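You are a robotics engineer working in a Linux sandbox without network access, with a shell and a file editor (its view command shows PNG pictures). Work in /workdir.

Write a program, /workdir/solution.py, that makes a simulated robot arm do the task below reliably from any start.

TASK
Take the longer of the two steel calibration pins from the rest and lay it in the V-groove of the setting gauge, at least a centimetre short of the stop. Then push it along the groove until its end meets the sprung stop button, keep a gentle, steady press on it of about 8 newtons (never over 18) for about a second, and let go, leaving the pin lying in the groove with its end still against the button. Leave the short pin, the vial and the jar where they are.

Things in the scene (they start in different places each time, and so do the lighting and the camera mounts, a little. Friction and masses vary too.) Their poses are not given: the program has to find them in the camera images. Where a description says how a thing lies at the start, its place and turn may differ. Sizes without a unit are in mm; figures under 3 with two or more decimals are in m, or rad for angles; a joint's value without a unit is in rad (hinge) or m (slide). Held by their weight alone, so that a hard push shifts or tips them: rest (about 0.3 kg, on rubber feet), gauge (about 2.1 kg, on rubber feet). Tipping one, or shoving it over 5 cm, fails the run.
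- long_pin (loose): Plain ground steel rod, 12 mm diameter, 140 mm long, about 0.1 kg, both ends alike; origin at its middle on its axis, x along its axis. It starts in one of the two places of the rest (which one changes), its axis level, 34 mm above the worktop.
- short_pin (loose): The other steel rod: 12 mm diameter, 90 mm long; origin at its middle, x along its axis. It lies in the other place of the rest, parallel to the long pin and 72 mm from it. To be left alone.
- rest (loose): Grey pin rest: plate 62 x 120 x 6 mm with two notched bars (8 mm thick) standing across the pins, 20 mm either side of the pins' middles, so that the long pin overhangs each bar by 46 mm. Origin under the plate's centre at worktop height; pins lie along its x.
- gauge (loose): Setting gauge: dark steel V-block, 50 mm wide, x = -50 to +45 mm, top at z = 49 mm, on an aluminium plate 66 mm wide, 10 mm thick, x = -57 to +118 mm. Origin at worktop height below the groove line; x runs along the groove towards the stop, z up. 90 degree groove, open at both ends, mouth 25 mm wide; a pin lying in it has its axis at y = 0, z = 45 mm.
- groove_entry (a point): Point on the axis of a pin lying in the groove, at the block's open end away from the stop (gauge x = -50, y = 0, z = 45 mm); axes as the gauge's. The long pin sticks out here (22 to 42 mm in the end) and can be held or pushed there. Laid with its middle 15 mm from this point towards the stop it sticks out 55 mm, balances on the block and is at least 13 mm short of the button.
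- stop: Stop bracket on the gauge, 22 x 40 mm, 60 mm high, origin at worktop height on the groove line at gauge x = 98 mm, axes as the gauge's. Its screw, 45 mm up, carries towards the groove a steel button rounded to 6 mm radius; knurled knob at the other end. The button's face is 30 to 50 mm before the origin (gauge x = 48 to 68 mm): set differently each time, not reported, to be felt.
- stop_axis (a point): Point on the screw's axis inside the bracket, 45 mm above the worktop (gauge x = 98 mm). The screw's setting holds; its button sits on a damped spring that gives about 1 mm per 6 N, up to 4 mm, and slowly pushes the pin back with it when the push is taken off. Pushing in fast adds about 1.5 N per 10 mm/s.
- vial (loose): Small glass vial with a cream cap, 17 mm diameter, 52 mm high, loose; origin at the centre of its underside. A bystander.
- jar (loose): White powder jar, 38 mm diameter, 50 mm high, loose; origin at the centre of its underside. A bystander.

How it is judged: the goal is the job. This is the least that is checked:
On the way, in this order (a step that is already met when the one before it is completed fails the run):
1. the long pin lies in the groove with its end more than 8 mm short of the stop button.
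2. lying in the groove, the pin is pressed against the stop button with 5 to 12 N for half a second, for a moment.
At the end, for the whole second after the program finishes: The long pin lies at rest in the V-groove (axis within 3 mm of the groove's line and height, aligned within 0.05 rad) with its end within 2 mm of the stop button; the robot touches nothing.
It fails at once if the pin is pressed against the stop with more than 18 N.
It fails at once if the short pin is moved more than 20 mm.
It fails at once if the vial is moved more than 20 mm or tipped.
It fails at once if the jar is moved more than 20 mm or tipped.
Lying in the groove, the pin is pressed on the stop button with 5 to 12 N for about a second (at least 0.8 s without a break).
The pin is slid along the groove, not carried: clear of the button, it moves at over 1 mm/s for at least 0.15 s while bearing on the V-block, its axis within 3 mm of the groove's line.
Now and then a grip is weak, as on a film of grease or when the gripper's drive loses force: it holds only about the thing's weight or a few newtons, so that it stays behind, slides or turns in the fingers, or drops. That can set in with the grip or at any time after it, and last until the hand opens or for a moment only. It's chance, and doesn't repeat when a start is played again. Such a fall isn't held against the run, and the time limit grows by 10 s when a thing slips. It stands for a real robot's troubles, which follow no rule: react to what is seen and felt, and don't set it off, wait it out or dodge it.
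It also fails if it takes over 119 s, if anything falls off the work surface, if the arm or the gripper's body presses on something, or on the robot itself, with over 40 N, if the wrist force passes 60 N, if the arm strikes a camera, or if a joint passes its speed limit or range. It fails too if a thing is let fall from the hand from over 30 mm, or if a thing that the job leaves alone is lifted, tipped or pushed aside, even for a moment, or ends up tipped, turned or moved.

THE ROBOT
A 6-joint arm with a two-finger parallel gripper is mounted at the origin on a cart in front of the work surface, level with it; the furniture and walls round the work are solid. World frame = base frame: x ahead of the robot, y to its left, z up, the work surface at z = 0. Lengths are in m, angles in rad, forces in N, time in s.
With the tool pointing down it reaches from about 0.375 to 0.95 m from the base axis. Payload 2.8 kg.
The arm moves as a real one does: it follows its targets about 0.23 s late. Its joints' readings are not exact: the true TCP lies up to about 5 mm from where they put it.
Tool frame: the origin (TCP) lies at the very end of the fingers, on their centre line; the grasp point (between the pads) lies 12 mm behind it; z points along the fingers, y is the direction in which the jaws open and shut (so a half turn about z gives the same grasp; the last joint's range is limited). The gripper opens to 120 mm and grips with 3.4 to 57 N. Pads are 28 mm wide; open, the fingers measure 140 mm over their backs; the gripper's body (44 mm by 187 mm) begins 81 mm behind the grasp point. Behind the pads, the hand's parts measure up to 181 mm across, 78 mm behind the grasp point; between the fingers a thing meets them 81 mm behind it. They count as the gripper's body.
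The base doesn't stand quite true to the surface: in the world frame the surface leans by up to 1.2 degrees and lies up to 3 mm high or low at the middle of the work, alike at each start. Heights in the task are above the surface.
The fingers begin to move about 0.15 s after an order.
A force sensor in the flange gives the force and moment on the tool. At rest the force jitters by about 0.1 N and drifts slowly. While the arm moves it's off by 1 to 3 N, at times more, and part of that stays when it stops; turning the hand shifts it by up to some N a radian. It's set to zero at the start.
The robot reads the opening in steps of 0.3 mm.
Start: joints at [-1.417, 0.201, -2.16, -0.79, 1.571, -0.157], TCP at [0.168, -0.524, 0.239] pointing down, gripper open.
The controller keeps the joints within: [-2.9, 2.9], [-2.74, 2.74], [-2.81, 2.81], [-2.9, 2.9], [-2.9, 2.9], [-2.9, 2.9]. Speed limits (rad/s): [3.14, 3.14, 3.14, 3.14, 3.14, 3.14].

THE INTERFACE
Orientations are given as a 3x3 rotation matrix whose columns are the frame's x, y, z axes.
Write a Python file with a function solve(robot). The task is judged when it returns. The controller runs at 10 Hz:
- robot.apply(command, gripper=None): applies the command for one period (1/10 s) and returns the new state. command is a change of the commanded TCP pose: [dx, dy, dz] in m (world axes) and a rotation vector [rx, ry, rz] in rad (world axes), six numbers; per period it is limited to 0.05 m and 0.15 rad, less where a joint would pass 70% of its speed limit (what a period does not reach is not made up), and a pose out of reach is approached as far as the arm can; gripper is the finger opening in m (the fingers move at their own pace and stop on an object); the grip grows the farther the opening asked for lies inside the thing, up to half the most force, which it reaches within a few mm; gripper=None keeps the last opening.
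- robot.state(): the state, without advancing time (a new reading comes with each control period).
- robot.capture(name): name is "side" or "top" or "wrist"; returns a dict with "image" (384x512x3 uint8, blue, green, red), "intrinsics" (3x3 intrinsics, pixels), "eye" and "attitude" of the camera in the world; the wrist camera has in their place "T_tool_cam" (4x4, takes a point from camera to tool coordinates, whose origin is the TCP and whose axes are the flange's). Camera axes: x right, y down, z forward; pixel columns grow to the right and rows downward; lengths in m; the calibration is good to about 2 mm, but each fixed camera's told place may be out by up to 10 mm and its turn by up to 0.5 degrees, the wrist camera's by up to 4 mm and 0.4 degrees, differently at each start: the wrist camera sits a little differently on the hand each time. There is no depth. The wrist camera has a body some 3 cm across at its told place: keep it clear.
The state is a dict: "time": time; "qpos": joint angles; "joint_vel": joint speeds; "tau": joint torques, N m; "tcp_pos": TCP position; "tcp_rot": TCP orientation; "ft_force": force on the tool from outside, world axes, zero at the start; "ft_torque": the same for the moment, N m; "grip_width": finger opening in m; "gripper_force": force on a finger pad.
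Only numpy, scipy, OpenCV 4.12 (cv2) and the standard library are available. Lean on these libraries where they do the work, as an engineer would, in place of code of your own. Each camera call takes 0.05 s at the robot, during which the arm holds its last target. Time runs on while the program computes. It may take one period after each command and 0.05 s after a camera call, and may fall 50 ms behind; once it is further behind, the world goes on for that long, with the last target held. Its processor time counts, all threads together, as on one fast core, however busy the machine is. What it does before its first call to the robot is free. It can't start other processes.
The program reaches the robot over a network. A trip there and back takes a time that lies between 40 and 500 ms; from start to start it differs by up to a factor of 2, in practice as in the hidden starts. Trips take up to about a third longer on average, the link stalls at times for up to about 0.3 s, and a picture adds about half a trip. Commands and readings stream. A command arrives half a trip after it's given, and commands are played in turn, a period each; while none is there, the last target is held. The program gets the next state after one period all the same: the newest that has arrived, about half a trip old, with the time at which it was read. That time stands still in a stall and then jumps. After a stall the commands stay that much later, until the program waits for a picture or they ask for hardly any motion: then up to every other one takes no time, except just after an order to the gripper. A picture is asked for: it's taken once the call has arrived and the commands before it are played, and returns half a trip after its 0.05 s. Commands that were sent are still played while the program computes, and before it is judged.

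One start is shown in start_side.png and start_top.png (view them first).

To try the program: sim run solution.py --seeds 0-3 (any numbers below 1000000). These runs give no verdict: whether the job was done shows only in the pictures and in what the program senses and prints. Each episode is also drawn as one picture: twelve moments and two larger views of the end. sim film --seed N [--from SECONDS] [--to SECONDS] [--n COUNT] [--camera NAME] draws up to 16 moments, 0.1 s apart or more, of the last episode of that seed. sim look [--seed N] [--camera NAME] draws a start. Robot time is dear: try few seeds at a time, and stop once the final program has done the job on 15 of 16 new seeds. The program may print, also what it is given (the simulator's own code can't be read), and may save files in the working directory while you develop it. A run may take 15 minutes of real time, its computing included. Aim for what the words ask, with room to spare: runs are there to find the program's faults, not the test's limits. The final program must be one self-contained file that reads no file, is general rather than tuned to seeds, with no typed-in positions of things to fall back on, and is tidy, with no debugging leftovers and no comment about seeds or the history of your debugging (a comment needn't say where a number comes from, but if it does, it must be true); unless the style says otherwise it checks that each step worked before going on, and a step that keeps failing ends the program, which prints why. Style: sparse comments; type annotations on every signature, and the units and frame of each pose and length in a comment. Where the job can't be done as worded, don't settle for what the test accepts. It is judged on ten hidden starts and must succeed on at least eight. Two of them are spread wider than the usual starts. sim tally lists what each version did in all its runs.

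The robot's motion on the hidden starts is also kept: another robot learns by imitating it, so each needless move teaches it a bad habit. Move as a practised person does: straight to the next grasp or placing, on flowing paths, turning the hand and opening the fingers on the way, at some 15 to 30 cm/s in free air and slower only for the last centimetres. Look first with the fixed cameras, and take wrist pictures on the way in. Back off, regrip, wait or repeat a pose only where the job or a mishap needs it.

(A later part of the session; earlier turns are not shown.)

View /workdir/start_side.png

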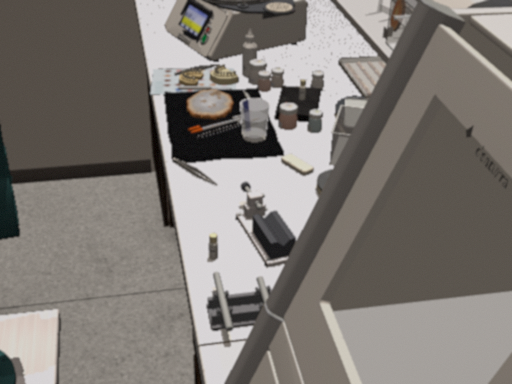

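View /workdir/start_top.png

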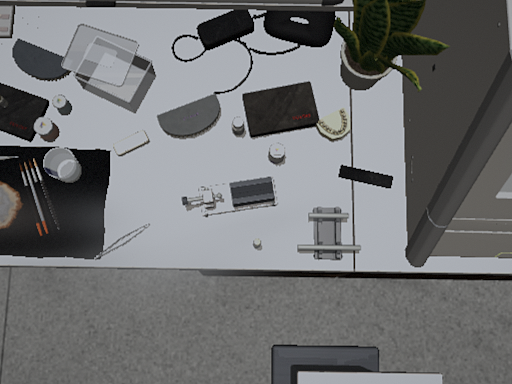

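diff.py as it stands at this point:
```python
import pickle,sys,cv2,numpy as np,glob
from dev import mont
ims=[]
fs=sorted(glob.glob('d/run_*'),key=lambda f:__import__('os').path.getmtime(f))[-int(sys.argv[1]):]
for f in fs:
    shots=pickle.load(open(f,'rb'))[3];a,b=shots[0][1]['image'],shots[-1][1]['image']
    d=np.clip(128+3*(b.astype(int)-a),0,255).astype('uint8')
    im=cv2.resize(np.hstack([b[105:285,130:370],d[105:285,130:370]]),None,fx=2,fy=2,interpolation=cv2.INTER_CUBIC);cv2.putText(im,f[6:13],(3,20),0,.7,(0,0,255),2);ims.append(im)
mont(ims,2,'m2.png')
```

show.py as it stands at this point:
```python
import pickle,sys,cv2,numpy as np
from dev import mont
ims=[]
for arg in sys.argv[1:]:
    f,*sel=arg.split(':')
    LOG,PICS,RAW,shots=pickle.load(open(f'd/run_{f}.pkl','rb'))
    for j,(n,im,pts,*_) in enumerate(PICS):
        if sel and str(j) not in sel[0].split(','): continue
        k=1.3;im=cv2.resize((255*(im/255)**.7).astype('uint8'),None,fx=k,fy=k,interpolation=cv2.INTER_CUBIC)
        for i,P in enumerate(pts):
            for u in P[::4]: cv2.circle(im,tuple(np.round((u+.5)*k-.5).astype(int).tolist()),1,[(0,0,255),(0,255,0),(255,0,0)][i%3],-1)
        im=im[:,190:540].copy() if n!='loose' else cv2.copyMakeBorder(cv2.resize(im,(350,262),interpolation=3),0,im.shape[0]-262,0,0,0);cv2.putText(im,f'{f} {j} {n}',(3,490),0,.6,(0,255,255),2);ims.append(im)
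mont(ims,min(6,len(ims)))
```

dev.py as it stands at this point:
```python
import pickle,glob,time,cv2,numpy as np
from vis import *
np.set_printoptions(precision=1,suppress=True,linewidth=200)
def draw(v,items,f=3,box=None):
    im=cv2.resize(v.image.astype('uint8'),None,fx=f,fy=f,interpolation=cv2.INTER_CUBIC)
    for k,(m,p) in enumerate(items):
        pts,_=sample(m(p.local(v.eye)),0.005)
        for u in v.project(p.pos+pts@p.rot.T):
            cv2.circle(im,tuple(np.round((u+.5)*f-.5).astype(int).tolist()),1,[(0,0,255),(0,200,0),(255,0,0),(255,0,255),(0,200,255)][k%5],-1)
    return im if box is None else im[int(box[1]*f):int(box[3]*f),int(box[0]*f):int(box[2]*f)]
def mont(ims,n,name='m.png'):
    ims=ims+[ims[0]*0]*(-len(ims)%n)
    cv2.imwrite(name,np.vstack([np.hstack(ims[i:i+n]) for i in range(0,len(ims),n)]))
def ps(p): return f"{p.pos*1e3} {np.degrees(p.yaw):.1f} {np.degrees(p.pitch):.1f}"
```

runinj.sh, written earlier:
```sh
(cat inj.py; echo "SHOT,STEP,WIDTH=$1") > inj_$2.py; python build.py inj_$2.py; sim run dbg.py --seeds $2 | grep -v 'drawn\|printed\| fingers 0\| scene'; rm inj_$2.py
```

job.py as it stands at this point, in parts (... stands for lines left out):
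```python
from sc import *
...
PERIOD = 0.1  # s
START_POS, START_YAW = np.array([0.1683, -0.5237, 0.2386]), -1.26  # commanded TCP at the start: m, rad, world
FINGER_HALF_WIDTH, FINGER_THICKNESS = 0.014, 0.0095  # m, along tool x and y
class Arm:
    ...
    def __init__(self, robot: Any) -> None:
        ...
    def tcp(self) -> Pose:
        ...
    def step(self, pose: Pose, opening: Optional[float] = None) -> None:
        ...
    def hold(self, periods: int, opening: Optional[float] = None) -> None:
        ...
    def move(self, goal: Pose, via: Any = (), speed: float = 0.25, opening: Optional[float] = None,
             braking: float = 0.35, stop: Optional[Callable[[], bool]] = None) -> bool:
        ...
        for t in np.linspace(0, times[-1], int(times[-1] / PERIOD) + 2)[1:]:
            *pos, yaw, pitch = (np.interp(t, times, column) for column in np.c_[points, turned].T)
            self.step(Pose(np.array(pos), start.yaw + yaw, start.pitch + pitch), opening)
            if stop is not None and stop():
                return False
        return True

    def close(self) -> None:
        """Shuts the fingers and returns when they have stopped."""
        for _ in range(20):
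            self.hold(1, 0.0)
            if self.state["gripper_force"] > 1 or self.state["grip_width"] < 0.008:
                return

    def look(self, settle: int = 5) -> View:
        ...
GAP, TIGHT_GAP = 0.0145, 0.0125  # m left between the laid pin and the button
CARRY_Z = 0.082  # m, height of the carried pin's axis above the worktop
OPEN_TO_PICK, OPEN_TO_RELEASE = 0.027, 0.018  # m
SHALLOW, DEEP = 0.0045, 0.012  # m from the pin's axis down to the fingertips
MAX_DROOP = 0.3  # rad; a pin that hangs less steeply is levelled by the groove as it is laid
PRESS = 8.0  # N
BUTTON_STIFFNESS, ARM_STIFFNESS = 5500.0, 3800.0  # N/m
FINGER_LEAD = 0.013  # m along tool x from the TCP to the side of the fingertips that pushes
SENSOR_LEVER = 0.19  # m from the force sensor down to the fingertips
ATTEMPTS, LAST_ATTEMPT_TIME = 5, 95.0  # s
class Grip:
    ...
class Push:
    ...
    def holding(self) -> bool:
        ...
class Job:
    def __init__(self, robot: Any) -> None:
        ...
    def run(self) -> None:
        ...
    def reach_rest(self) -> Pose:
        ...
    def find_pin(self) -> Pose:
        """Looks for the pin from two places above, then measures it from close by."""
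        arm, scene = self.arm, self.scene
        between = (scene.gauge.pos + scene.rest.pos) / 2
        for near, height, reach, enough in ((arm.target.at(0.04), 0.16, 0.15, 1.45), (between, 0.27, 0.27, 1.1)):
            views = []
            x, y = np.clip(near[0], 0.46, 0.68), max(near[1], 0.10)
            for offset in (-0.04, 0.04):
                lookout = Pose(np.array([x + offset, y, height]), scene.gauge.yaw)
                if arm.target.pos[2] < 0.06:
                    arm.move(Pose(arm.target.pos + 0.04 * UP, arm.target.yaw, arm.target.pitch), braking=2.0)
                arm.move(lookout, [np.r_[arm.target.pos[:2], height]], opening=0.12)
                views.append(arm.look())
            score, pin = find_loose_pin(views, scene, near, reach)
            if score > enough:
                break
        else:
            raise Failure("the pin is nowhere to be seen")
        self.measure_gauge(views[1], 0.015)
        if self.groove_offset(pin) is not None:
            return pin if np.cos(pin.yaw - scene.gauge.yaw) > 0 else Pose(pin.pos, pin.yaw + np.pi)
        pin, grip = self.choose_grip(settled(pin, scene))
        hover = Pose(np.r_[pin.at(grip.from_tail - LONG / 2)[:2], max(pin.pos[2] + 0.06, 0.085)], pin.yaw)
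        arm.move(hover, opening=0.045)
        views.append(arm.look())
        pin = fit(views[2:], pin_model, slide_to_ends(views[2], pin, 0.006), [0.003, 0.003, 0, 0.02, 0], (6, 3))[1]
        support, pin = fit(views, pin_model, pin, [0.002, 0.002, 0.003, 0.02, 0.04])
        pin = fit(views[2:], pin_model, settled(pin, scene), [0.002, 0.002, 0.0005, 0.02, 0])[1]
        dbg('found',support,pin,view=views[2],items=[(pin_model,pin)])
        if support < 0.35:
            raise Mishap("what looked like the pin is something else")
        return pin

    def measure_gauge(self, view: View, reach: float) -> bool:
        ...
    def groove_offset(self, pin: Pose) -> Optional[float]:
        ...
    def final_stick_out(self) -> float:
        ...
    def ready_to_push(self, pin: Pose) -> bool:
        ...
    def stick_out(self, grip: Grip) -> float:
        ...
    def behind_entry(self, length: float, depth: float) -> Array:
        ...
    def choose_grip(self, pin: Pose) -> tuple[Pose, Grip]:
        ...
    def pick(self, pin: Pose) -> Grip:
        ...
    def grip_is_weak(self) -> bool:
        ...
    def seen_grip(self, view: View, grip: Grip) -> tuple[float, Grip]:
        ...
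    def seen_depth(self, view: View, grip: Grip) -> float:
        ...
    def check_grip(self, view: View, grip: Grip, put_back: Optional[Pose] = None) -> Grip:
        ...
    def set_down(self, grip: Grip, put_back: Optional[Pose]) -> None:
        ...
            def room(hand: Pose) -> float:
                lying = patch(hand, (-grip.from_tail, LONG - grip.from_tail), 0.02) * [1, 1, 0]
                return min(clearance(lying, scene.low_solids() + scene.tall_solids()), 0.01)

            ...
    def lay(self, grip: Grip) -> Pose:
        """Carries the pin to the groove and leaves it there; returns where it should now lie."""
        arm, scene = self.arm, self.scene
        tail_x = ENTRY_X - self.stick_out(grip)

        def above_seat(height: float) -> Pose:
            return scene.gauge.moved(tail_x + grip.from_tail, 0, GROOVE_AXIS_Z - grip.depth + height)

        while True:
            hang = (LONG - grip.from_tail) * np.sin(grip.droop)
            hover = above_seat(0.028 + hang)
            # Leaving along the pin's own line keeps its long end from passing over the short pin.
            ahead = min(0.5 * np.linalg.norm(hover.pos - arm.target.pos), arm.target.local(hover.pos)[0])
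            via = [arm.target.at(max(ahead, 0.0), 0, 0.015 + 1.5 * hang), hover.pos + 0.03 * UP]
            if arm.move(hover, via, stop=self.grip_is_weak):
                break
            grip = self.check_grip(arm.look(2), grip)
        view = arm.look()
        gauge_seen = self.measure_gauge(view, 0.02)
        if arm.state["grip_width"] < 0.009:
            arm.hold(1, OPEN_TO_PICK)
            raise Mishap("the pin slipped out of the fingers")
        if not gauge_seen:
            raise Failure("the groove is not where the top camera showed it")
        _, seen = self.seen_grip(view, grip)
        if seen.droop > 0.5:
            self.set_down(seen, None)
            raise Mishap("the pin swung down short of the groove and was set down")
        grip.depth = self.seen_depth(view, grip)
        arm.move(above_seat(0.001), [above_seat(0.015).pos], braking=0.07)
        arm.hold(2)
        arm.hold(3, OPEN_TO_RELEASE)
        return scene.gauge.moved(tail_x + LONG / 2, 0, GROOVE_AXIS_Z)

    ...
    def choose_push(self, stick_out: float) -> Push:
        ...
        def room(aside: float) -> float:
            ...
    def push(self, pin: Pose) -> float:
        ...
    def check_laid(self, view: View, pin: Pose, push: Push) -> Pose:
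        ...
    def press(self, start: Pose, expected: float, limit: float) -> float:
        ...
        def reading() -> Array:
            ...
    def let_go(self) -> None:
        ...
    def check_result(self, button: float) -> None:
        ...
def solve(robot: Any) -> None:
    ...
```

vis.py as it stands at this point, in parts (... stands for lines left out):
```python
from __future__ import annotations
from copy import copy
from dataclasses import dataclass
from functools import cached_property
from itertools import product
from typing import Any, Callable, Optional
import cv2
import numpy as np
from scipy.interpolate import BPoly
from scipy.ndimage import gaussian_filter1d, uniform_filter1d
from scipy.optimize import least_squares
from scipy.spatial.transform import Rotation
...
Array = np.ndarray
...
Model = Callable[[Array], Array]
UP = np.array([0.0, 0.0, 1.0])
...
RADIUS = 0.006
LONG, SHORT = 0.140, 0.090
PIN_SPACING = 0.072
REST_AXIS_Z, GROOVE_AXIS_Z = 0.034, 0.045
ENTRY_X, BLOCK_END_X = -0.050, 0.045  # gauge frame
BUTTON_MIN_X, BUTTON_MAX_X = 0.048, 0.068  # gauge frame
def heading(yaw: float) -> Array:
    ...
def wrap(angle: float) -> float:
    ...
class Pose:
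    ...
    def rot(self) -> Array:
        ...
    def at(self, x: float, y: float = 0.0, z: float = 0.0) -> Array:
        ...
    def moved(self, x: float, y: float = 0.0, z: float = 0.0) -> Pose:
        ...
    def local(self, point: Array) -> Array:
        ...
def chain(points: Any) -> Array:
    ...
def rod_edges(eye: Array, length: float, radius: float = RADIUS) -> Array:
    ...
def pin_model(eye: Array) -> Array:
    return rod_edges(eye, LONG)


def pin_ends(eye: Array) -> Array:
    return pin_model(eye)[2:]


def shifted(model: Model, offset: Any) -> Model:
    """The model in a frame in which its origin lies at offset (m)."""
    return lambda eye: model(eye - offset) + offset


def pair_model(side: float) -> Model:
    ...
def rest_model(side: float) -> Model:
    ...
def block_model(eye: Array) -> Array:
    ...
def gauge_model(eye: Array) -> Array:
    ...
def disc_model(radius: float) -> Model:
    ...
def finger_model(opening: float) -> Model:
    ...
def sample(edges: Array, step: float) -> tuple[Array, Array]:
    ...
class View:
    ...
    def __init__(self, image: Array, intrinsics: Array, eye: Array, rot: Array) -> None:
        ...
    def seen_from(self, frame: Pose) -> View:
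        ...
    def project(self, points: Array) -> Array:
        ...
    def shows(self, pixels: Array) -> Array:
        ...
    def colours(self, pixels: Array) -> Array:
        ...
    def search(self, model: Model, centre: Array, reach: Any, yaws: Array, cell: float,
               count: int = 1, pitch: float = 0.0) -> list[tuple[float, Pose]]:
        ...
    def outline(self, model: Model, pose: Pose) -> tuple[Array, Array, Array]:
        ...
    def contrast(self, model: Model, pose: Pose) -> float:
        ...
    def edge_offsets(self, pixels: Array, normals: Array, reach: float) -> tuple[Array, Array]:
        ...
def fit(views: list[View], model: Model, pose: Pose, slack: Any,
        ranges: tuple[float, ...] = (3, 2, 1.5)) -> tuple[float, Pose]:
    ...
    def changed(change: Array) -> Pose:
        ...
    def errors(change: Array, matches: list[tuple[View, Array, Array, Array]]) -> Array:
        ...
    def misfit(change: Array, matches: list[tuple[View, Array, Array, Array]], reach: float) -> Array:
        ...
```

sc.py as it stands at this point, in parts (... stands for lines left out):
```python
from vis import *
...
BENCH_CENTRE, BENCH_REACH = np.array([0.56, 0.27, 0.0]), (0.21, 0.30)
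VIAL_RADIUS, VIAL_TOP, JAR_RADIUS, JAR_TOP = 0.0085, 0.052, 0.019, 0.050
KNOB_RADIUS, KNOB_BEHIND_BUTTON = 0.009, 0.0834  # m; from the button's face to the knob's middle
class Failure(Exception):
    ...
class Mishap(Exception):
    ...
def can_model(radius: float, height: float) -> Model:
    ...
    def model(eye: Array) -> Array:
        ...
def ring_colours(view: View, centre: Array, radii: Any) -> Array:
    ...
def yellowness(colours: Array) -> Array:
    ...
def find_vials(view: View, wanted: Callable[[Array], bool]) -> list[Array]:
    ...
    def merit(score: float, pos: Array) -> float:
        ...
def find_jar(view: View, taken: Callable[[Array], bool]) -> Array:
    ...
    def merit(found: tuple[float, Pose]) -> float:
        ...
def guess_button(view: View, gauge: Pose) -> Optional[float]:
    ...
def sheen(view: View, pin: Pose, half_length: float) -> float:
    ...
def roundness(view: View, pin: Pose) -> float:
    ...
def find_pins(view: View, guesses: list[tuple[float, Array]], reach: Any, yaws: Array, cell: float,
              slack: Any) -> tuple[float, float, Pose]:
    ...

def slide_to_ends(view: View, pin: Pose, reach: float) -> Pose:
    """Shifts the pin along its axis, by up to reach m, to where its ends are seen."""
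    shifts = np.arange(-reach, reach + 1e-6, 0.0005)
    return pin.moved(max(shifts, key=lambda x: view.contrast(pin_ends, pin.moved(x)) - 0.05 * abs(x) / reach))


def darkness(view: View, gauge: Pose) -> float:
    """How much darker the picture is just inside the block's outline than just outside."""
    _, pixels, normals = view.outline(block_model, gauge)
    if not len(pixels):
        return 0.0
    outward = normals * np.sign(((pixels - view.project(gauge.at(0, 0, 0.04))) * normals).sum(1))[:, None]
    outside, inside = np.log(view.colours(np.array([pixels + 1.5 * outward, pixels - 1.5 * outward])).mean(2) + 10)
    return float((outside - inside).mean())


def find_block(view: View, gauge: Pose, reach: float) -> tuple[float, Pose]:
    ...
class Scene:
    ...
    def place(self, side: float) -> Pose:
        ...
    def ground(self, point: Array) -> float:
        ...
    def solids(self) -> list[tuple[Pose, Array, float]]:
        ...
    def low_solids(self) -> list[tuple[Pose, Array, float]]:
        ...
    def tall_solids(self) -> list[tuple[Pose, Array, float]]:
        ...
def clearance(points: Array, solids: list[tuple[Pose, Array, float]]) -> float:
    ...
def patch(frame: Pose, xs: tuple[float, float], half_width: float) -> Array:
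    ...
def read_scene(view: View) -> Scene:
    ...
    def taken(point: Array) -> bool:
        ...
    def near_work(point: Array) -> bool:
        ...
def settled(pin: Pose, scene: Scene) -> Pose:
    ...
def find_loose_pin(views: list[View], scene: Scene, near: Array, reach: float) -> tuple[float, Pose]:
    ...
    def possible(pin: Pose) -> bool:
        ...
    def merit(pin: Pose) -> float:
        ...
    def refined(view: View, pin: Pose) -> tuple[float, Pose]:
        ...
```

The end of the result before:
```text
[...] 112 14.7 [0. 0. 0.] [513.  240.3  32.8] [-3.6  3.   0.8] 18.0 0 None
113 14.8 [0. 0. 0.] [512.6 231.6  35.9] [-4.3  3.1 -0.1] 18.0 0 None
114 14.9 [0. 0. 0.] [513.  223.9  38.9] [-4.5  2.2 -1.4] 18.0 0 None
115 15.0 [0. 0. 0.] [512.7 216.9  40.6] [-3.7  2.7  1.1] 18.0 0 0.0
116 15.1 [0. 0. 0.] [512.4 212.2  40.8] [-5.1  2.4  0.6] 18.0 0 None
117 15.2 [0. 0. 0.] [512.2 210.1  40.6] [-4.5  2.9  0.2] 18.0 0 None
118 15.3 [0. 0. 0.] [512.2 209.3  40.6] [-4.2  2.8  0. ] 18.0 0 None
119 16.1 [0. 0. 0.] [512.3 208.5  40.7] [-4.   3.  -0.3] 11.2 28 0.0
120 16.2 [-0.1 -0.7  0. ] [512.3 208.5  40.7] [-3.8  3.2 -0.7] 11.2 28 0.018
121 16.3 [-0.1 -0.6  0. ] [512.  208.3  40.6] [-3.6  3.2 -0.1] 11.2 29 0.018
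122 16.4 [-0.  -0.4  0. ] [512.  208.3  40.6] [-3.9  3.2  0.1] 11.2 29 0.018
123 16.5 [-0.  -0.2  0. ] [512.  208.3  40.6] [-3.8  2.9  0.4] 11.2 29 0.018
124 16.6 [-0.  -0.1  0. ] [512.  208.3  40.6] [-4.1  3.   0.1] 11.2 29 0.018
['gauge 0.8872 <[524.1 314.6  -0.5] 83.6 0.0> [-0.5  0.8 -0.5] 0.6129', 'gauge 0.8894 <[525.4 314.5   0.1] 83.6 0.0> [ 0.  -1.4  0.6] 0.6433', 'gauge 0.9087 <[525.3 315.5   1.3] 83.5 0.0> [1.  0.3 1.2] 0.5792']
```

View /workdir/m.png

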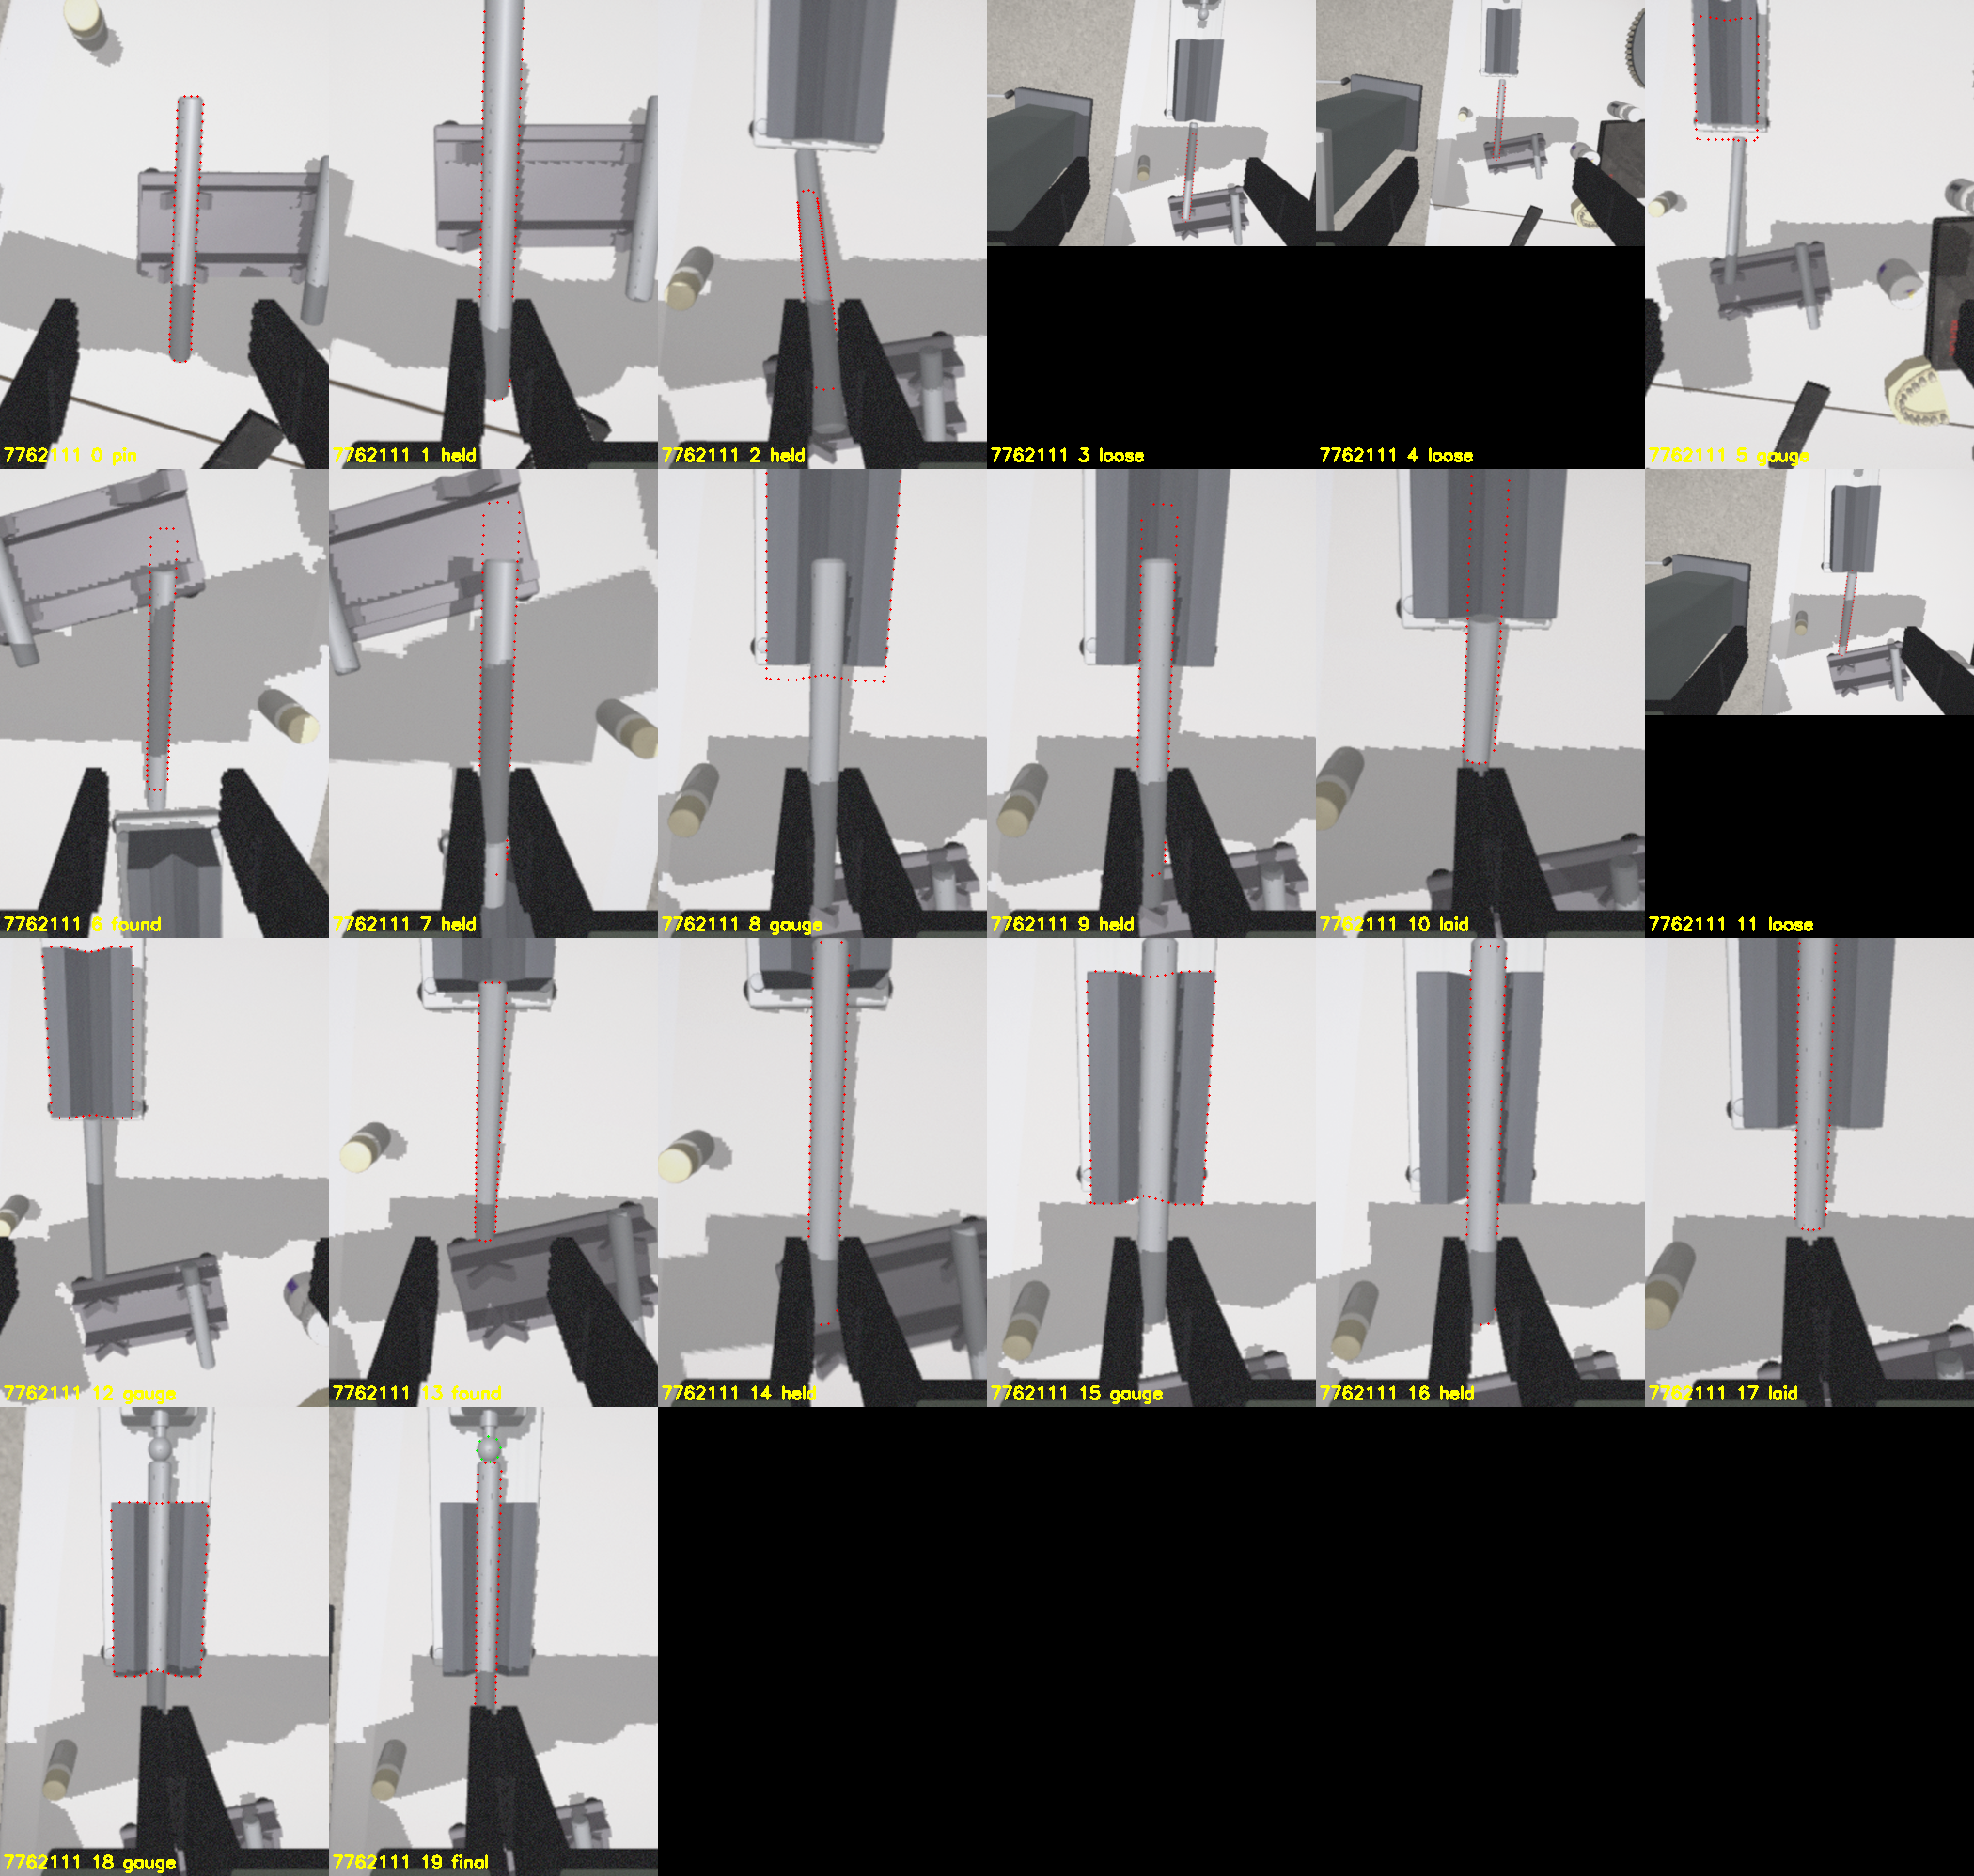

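```bash
cd /workdir && python - <<'E'
s=open('job.py').read()
s=s.replace('''    def close(self) -> None:''','''    def halt(self) -> None:
        """Takes the target back to where the hand last was, so that the lagging arm does not run on."""
        start = self.target
        back = (self.tcp.pos - start.pos) * [1, 1, 0]
        for share in np.linspace(0, 1, int(np.linalg.norm(back) / 0.035) + 2)[1:]:
            self.step(Pose(start.pos + share * back, start.yaw, start.pitch))

    def close(self) -> None:''')
s=s.replace('''            grip = self.check_grip(arm.look(2), grip)''','''            arm.halt()
            grip = self.check_grip(arm.look(3), grip)''')
s=s.replace('''                return min(clearance(lying, scene.low_solids() + scene.tall_solids()), 0.01)
''','''                nose = hand.at(LONG - grip.from_tail)[None] * [1, 1, 0]
                return (min(clearance(lying, scene.low_solids() + scene.tall_solids()), 0.01)
                        + min(clearance(nose, scene.solids()), 0.004))
''')
s=s.replace("slide_to_ends(views[2], pin, 0.006)","slide_to_ends(views[2], pin, 0.02)")
s=s.replace("self.measure_gauge(views[1], 0.015)","self.measure_gauge(views[1], 0.03)")
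open('job.py','w').write(s)
E
bash runinj.sh 1,4,0.0119,999 26| grep -v "tail\|gauge"; bash runinj.sh 1,5,0.0119,6 28| grep -v "tail\|gauge";  bash runinj.sh 1,3,0.0119,999 24| grep -v "tail\|gauge"; python diff.py 3
```

View /workdir/m2.png

```text
seed 26: ran (40.97 s, 5.5 s of it while the program computed)
  peaks (forces smoothed over 0.04 s; joint_speed as a share of its limit): {'wrist_N': 22.43, 'joint_speed': 0.4}
    [5.7/46] pin 0.8366 <[500.6 165.4  31.8] 108.7 0.0> -1 [17.8 -9.1 -2.7]
    [5.7/46] grip 0.023 0.012
    [9.5/75] held 0.8362 <[ 0.  0. 12.] -0.2 0.8> 0.5321 28.49
    INJECT 79
    [11.9/92] held 0.744 <[ 0.  -0.1  8.3] -0.1 -45.7> 0.4373 1.144
    Mishap: the pin turned in a weak grip and was set down.
    [18.2/141] loose 1.91 <[485.7 213.8  24.6] 288.6 15.6> [0.35, 0.38] 1.494 <[485.1 213.3  32.7] 109.7 -2.6> [0.36, 0.38] 1.488 <[485.1 213.3  32.4] 109.6 -3.1> [0.36, 0.38]
    [26.9/178] found 0.625 <[482.8 220.2  28.2] -71.4 19.1>
    [26.9/178] grip 0.008 0.012
    [33.3/235] held 0.7378 <[-0.1  0.1 12.3] -0.6 -2.4> 0.4873 28.49
    Stopped: the groove is not where the top camera showed it.
    d/run_7909241.pkl
1 run
seed 28: ran (49.17 s, 5.68 s of it while the program computed)
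  peaks (forces smoothed over 0.04 s; joint_speed as a share of its limit): {'wrist_N': 10.08, 'joint_speed': 0.37}
    [5.4/44] pin 0.7908 <[541.4 215.8  32.8] 79.7 0.0> -1 [  6.5 -14.   -0.7]
    [5.4/44] grip 0.023 0.012
    [8.9/72] held 0.7949 <[0.  0.  9.7] 0.1 2.0> 0.5046 28.5
    INJECT 77
    [11.0/88] held 0.9215 <[-0.  -0.  10.6] -0.2 -42.4> 0.5781 28.49
    Mishap: the pin turned in a weak grip and was set down.
    [16.9/137] loose 2.107 <[520.1 288.9   6.5] 68.2 -0.0> [0.37, 0.34] 1.523 <[523.6 297.6   6.4] 248.2 0.7> [0.35, 0.35] 1.481 <[515.2 276.5   6.4] 68.2 0.3> [0.34, 0.33]
    [25.9/177] found 0.6162 <[518.8 291.8   7.1] -111.9 0.0>
    [25.9/177] grip 0.032 0.0045
    [29.3/206] held 0.9431 <[ 0.  -0.   3.2] 0.0 -0.5> 0.6456 28.5
    [33.7/245] held 0.9253 <[-0.  -0.1  2.4] -0.1 -2.6> 0.6235 28.5
    [37.1/273] laid Push(depth=0.004, overlap=-0.004, aside=0.0, over_top=False) 0.8435 [-0.3 -0.5 -0. ] 0.05677 0.00034
    [41.0/307] touch 1.576 1.854 1.772 1.956
    [42.3/320] pressed 8.782 8.833 3.181 13
    [44.1/338] final 0.7442 felt 0.04958 ball 0.04958 guess 0.048 [-0.7 -0.1 -0. ]
    Done: the pin lies in the groove against the button.
    d/run_7966541.pkl
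1 run
seed 24: ran (59.63 s, 8.33 s of it while the program computed)
  peaks (forces smoothed over 0.04 s; joint_speed as a share of its limit): {'wrist_N': 8.75, 'joint_speed': 0.3}
    [5.6/45] pin 0.7237 <[627.1 124.3  31. ] 86.5 0.0> 1 [ 10.8 -15.5  -1.9]
    [5.6/45] grip 0.023 0.012
    [9.2/74] held 0.8593 <[ 0.   0.1 10.4] 0.1 1.5> 0.5436 28.5
    INJECT 77
    [11.5/90] held 0.7517 <[-0.  -0.3  4.3] 0.4 -52.1> 0.484 1.245
    Mishap: the pin turned in a weak grip and was set down.
    [17.8/141] loose 1.622 <[628.1 139.7  27.4] 87.0 -1.2> [0.39, 0.39] 1.184 <[700.1 198.2  33.4] 100.7 -2.3> [0.02, 0.24] 1.175 <[700.1 198.1  33.4] 100.7 -2.4> [0.01, 0.24]
    [24.2/156] found 0.75 <[627.9 138.7  30.7] 86.6 1.3>
    [24.2/156] grip 0.008 0.012
    [27.5/182] held 0.7113 <[-0.   0.1 12.2] -0.2 -10.7> 0.5779 28.5
    [30.2/203] held 0.9298 <[-0.  -1.   4.1] -0.0 -4.4> 0.5867 28.5
    [34.7/241] laid Push(depth=0.004, overlap=-0.005, aside=np.float64(0.006000000000000016), over_top=True) 0.7143 [11.1 -0.4 -0.1] 0.03381 0.00034
    Mishap: the pin lies too close to the button.
    [39.8/280] loose 1.95 <[436.7 264.6  47.6] 89.3 1.8> [0.4, 0.39] 1.359 <[436.9 278.3  48.5] 89.2 2.1> [0.38, 0.38] 1.298 <[436.5 246.6  47.5] 89.2 1.9> [0.38, 0.37]
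    [44.4/294] found 0.5957 <[435.9 264.8  45.4] 89.3 -0.5>
    [47.1/315] laid Push(depth=0.004, overlap=-0.005, aside=np.float64(0.006000000000000016), over_top=True) 0.7352 [ 0.4 -0.2 -0.1] 0.04427 0.00034
    [50.8/346] touch -0.4194 1.251 1.536 2.075
    [52.5/363] pressed 8.323 8.869 1.467 17
    [54.3/381] final 0.6941 felt 0.05959 ball 0.05959 guess 0.05963 [-0.5  0.  -0. ]
    Done: the pin lies in the groove against the button.
    d/run_8036320.pkl
1 run
```

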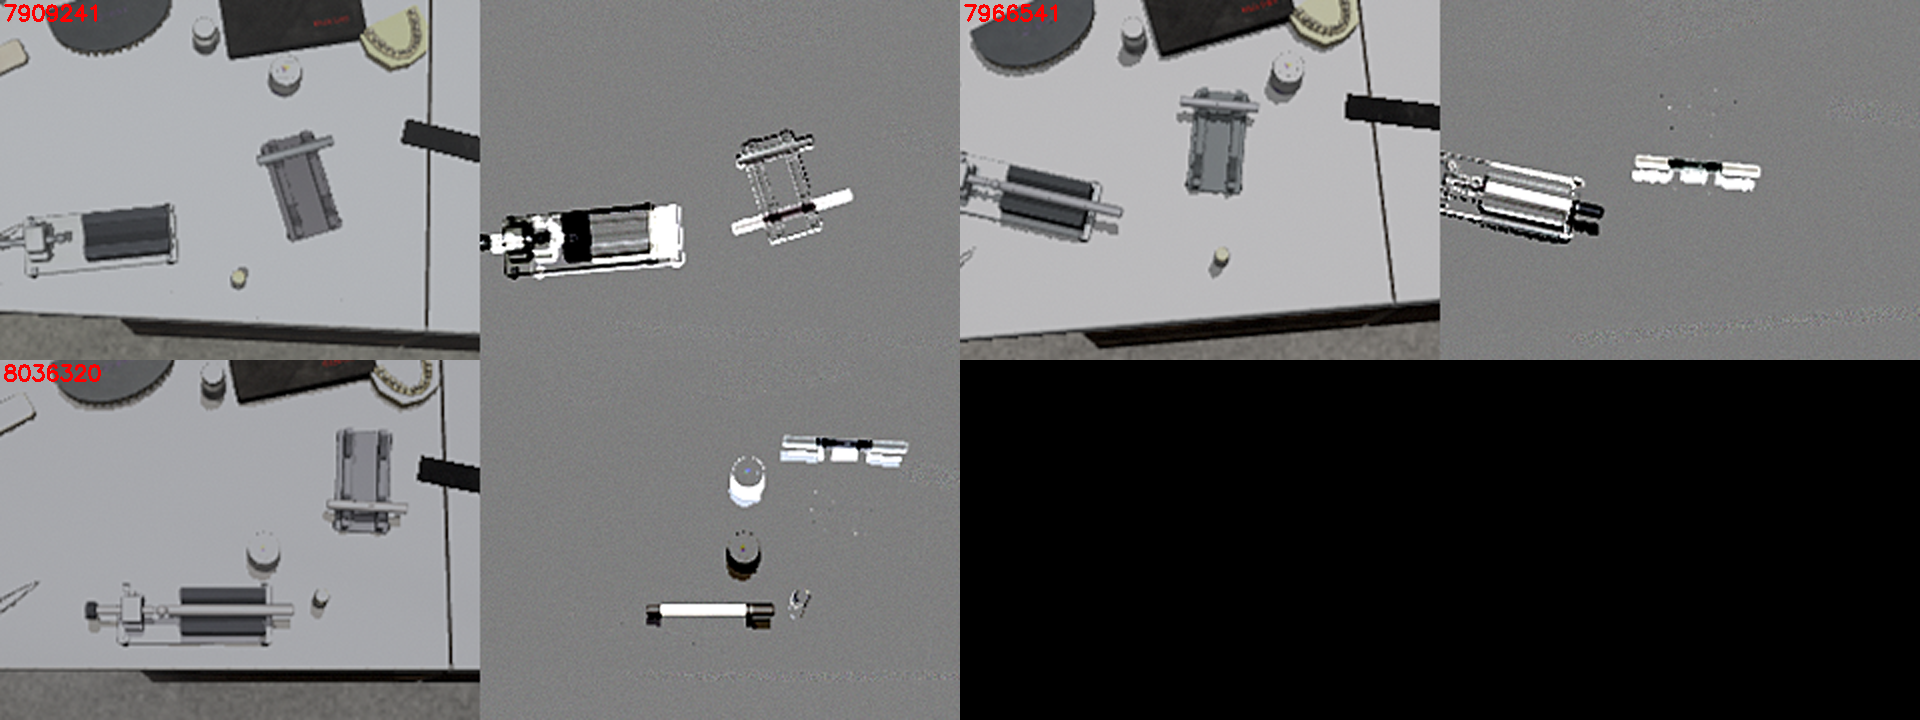

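```bash
cd /workdir && python - <<'E'
import pickle,numpy as np
for f in ('7909241','8036320'):
  L,P,R,S=pickle.load(open(f'd/run_{f}.pkl','rb'))
  print(*[r for r in R if r.startswith(('gauge','tail'))],sep='\n')
E
python show.py 7909241:3,4,5,6,7 8036320:3,5,6,7,8,9
```

View /workdir/m.png

```text
tail 1 12 [ 0.   0.  11.7]
gauge 1 <[467.  378.4  -0.5] 97.1 0.0> [32.7 -4.1 -0.5] 0.8548
tail 0.9 12 [ 0.   0.2 13.1]
gauge 0.5869 <[468.  362.9  -0.1] 97.5 0.0> [17.3 -2.8 -0.1] 0.4048
tail 0.6667 12 [ 0.   0.  11.9]
gauge 0.8889 <[434.6 289.8  -0.6] 90.0 0.0> [ 2.7 -0.4 -0.6] 1.274
tail 1 12 [ 0.   0.  12.2]
gauge 0.9112 <[435.7 288.5   0.5] 89.9 0.0> [ 1.4 -1.5  0.5] 0.4755
tail 1 12.21 [ 0.   0.  12.2]
gauge 0.7812 <[435.2 289.5  -2.1] 90.0 0.0> [ 1.   0.5 -2.6] 0.8017
gauge 0.9062 <[436.3 289.6   1.6] 89.8 0.0> [ 0.1 -1.1  3.8] 0.6396
```

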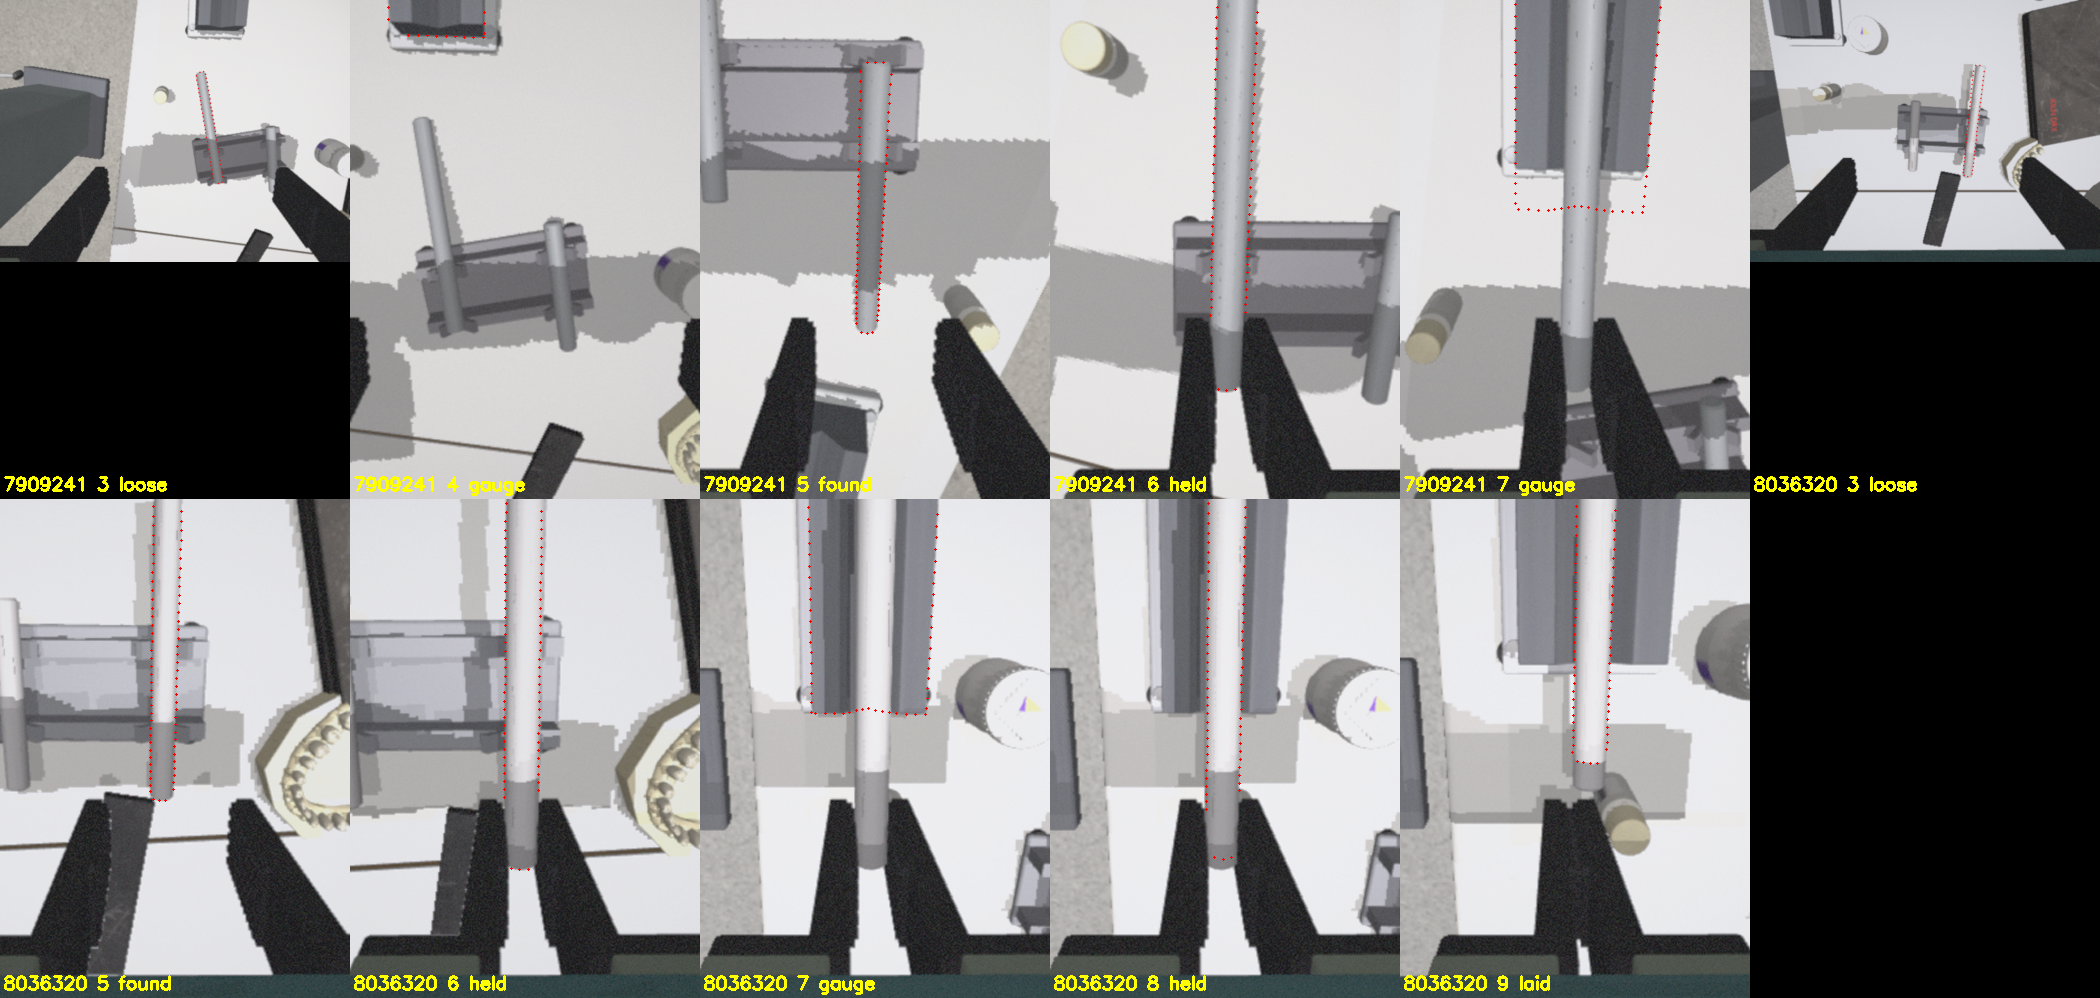

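```bash
cd /workdir && python - <<'E'
s=open('vis.py').read()
s=s.replace('''def shifted(''','''def pin_flanks(inner: float, outer: float) -> Model:
    """The lines of the pin's sides between inner and outer m from its middle, towards both ends."""
    def model(eye: Array) -> Array:
        sides = pin_model(eye)[:2] * [0, 1, 1]
        return np.concatenate([sides + np.outer([s * inner, s * outer], [1, 0, 0]) for s in (-1, 1)])
    return model


def shifted(''',1)
open('vis.py','w').write(s)
s=open('sc.py').read()
a=s.index("    shifts = np.arange(-reach, reach + 1e-6");b=s.index("def darkness")
s=s[:a]+'''    inside, beyond = pin_flanks(LONG / 2 - 0.009, LONG / 2 - 0.001), pin_flanks(LONG / 2 + 0.002, LONG / 2 + 0.008)

    def merit(shift: float) -> float:
        # The edge of a shadow that falls across the pin differs from an end in that the sides run on.
        trial = pin.moved(shift)
        stop = view.contrast(inside, trial) - view.contrast(beyond, trial)
        return view.contrast(pin_ends, trial) + 0.7 * stop - 0.08 * abs(shift) / reach

    return pin.moved(max(np.arange(-reach, reach + 1e-6, 0.0005), key=merit))


'''+s[b:]
open('sc.py','w').write(s)
s=open('job.py').read()
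s=s.replace("gauge_seen = self.measure_gauge(view, 0.02)","gauge_seen = self.measure_gauge(view, 0.02) or self.measure_gauge(view, 0.05)")
open('job.py','w').write(s)
E
cat > t10.py <<'E'
from dev import *
from sc import *
from collections import defaultdict
D=defaultdict(list)
for f in sorted(glob.glob('d/run_[6-9]*')):
    LOG,PICS,RAW,shots=pickle.load(open(f,'rb'))
    for n,im,pts,(K,e,R,cov),P in PICS:
        if n not in('pin','laid','final','found'): continue
        v=View(im,K,e,R);v.covered=cov;p=Pose(*P[0]);o=[]
        for d in (-.004,.004):
            t=time.time();q=slide_to_ends(v,p.moved(d),.01);t=time.time()-t
            q=fit([v],pin_model,q,[.002,.002,.0001,.02,0],(2,1.5))[1];o.append(round(p.local(q.pos)[0]*1e3,1))
        D[n].append(o if max(map(abs,o))<1 else (f[6:13],o))
for n in D: print(n,len(D[n]),[x for x in D[n] if isinstance(x,tuple)])
print(t)
E
python t10.py
```

```text
pin 27 [('6457980', [np.float64(-0.0), np.float64(1.7)])]
laid 41 [('6243941', [np.float64(-11.0), np.float64(-0.1)]), ('6243941', [np.float64(-9.5), np.float64(-0.0)]), ('6513455', [np.float64(-12.6), np.float64(-0.0)]), ('8036320', [np.float64(-9.5), np.float64(-0.0)])]
final 28 [('6206751', [np.float64(-0.0), np.float64(10.8)]), ('6206751', [np.float64(-0.0), np.float64(10.7)]), ('6206751', [np.float64(0.0), np.float64(10.1)]), ('6230000', [np.float64(-1.0), np.float64(9.5)]), ('6230000', [np.float64(-0.0), np.float64(10.7)]), ('6230000', [np.float64(-0.0), np.float64(10.3)]), ('6230000', [np.float64(-0.0), np.float64(10.6)]), ('6459485', [np.float64(-0.8), np.float64(9.8)]), ('6509555', [np.float64(0.1), np.float64(10.2)]), ('6515425', [np.float64(-0.0), np.float64(8.4)]), ('6542244', [np.float64(-0.1), np.float64(7.8)]), ('6542563', [np.float64(0.0), np.float64(12.0)]), ('6545117', [np.float64(-0.0), np.float64(10.6)]), ('7762111', [np.float64(0.8), np.float64(9.1)]), ('7809133', [np.float64(-0.0), np.float64(10.3)]), ('7966541', [np.float64(0.1), np.float64(10.4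)])]
found 11 [('6685270', [np.float64(1.1), np.float64(1.1)]), ('7659459', [np.float64(-2.3), np.float64(-2.3)]), ('7762111', [np.float64(-13.9), np.float64(10.9)])]
0.03428006172180176
```

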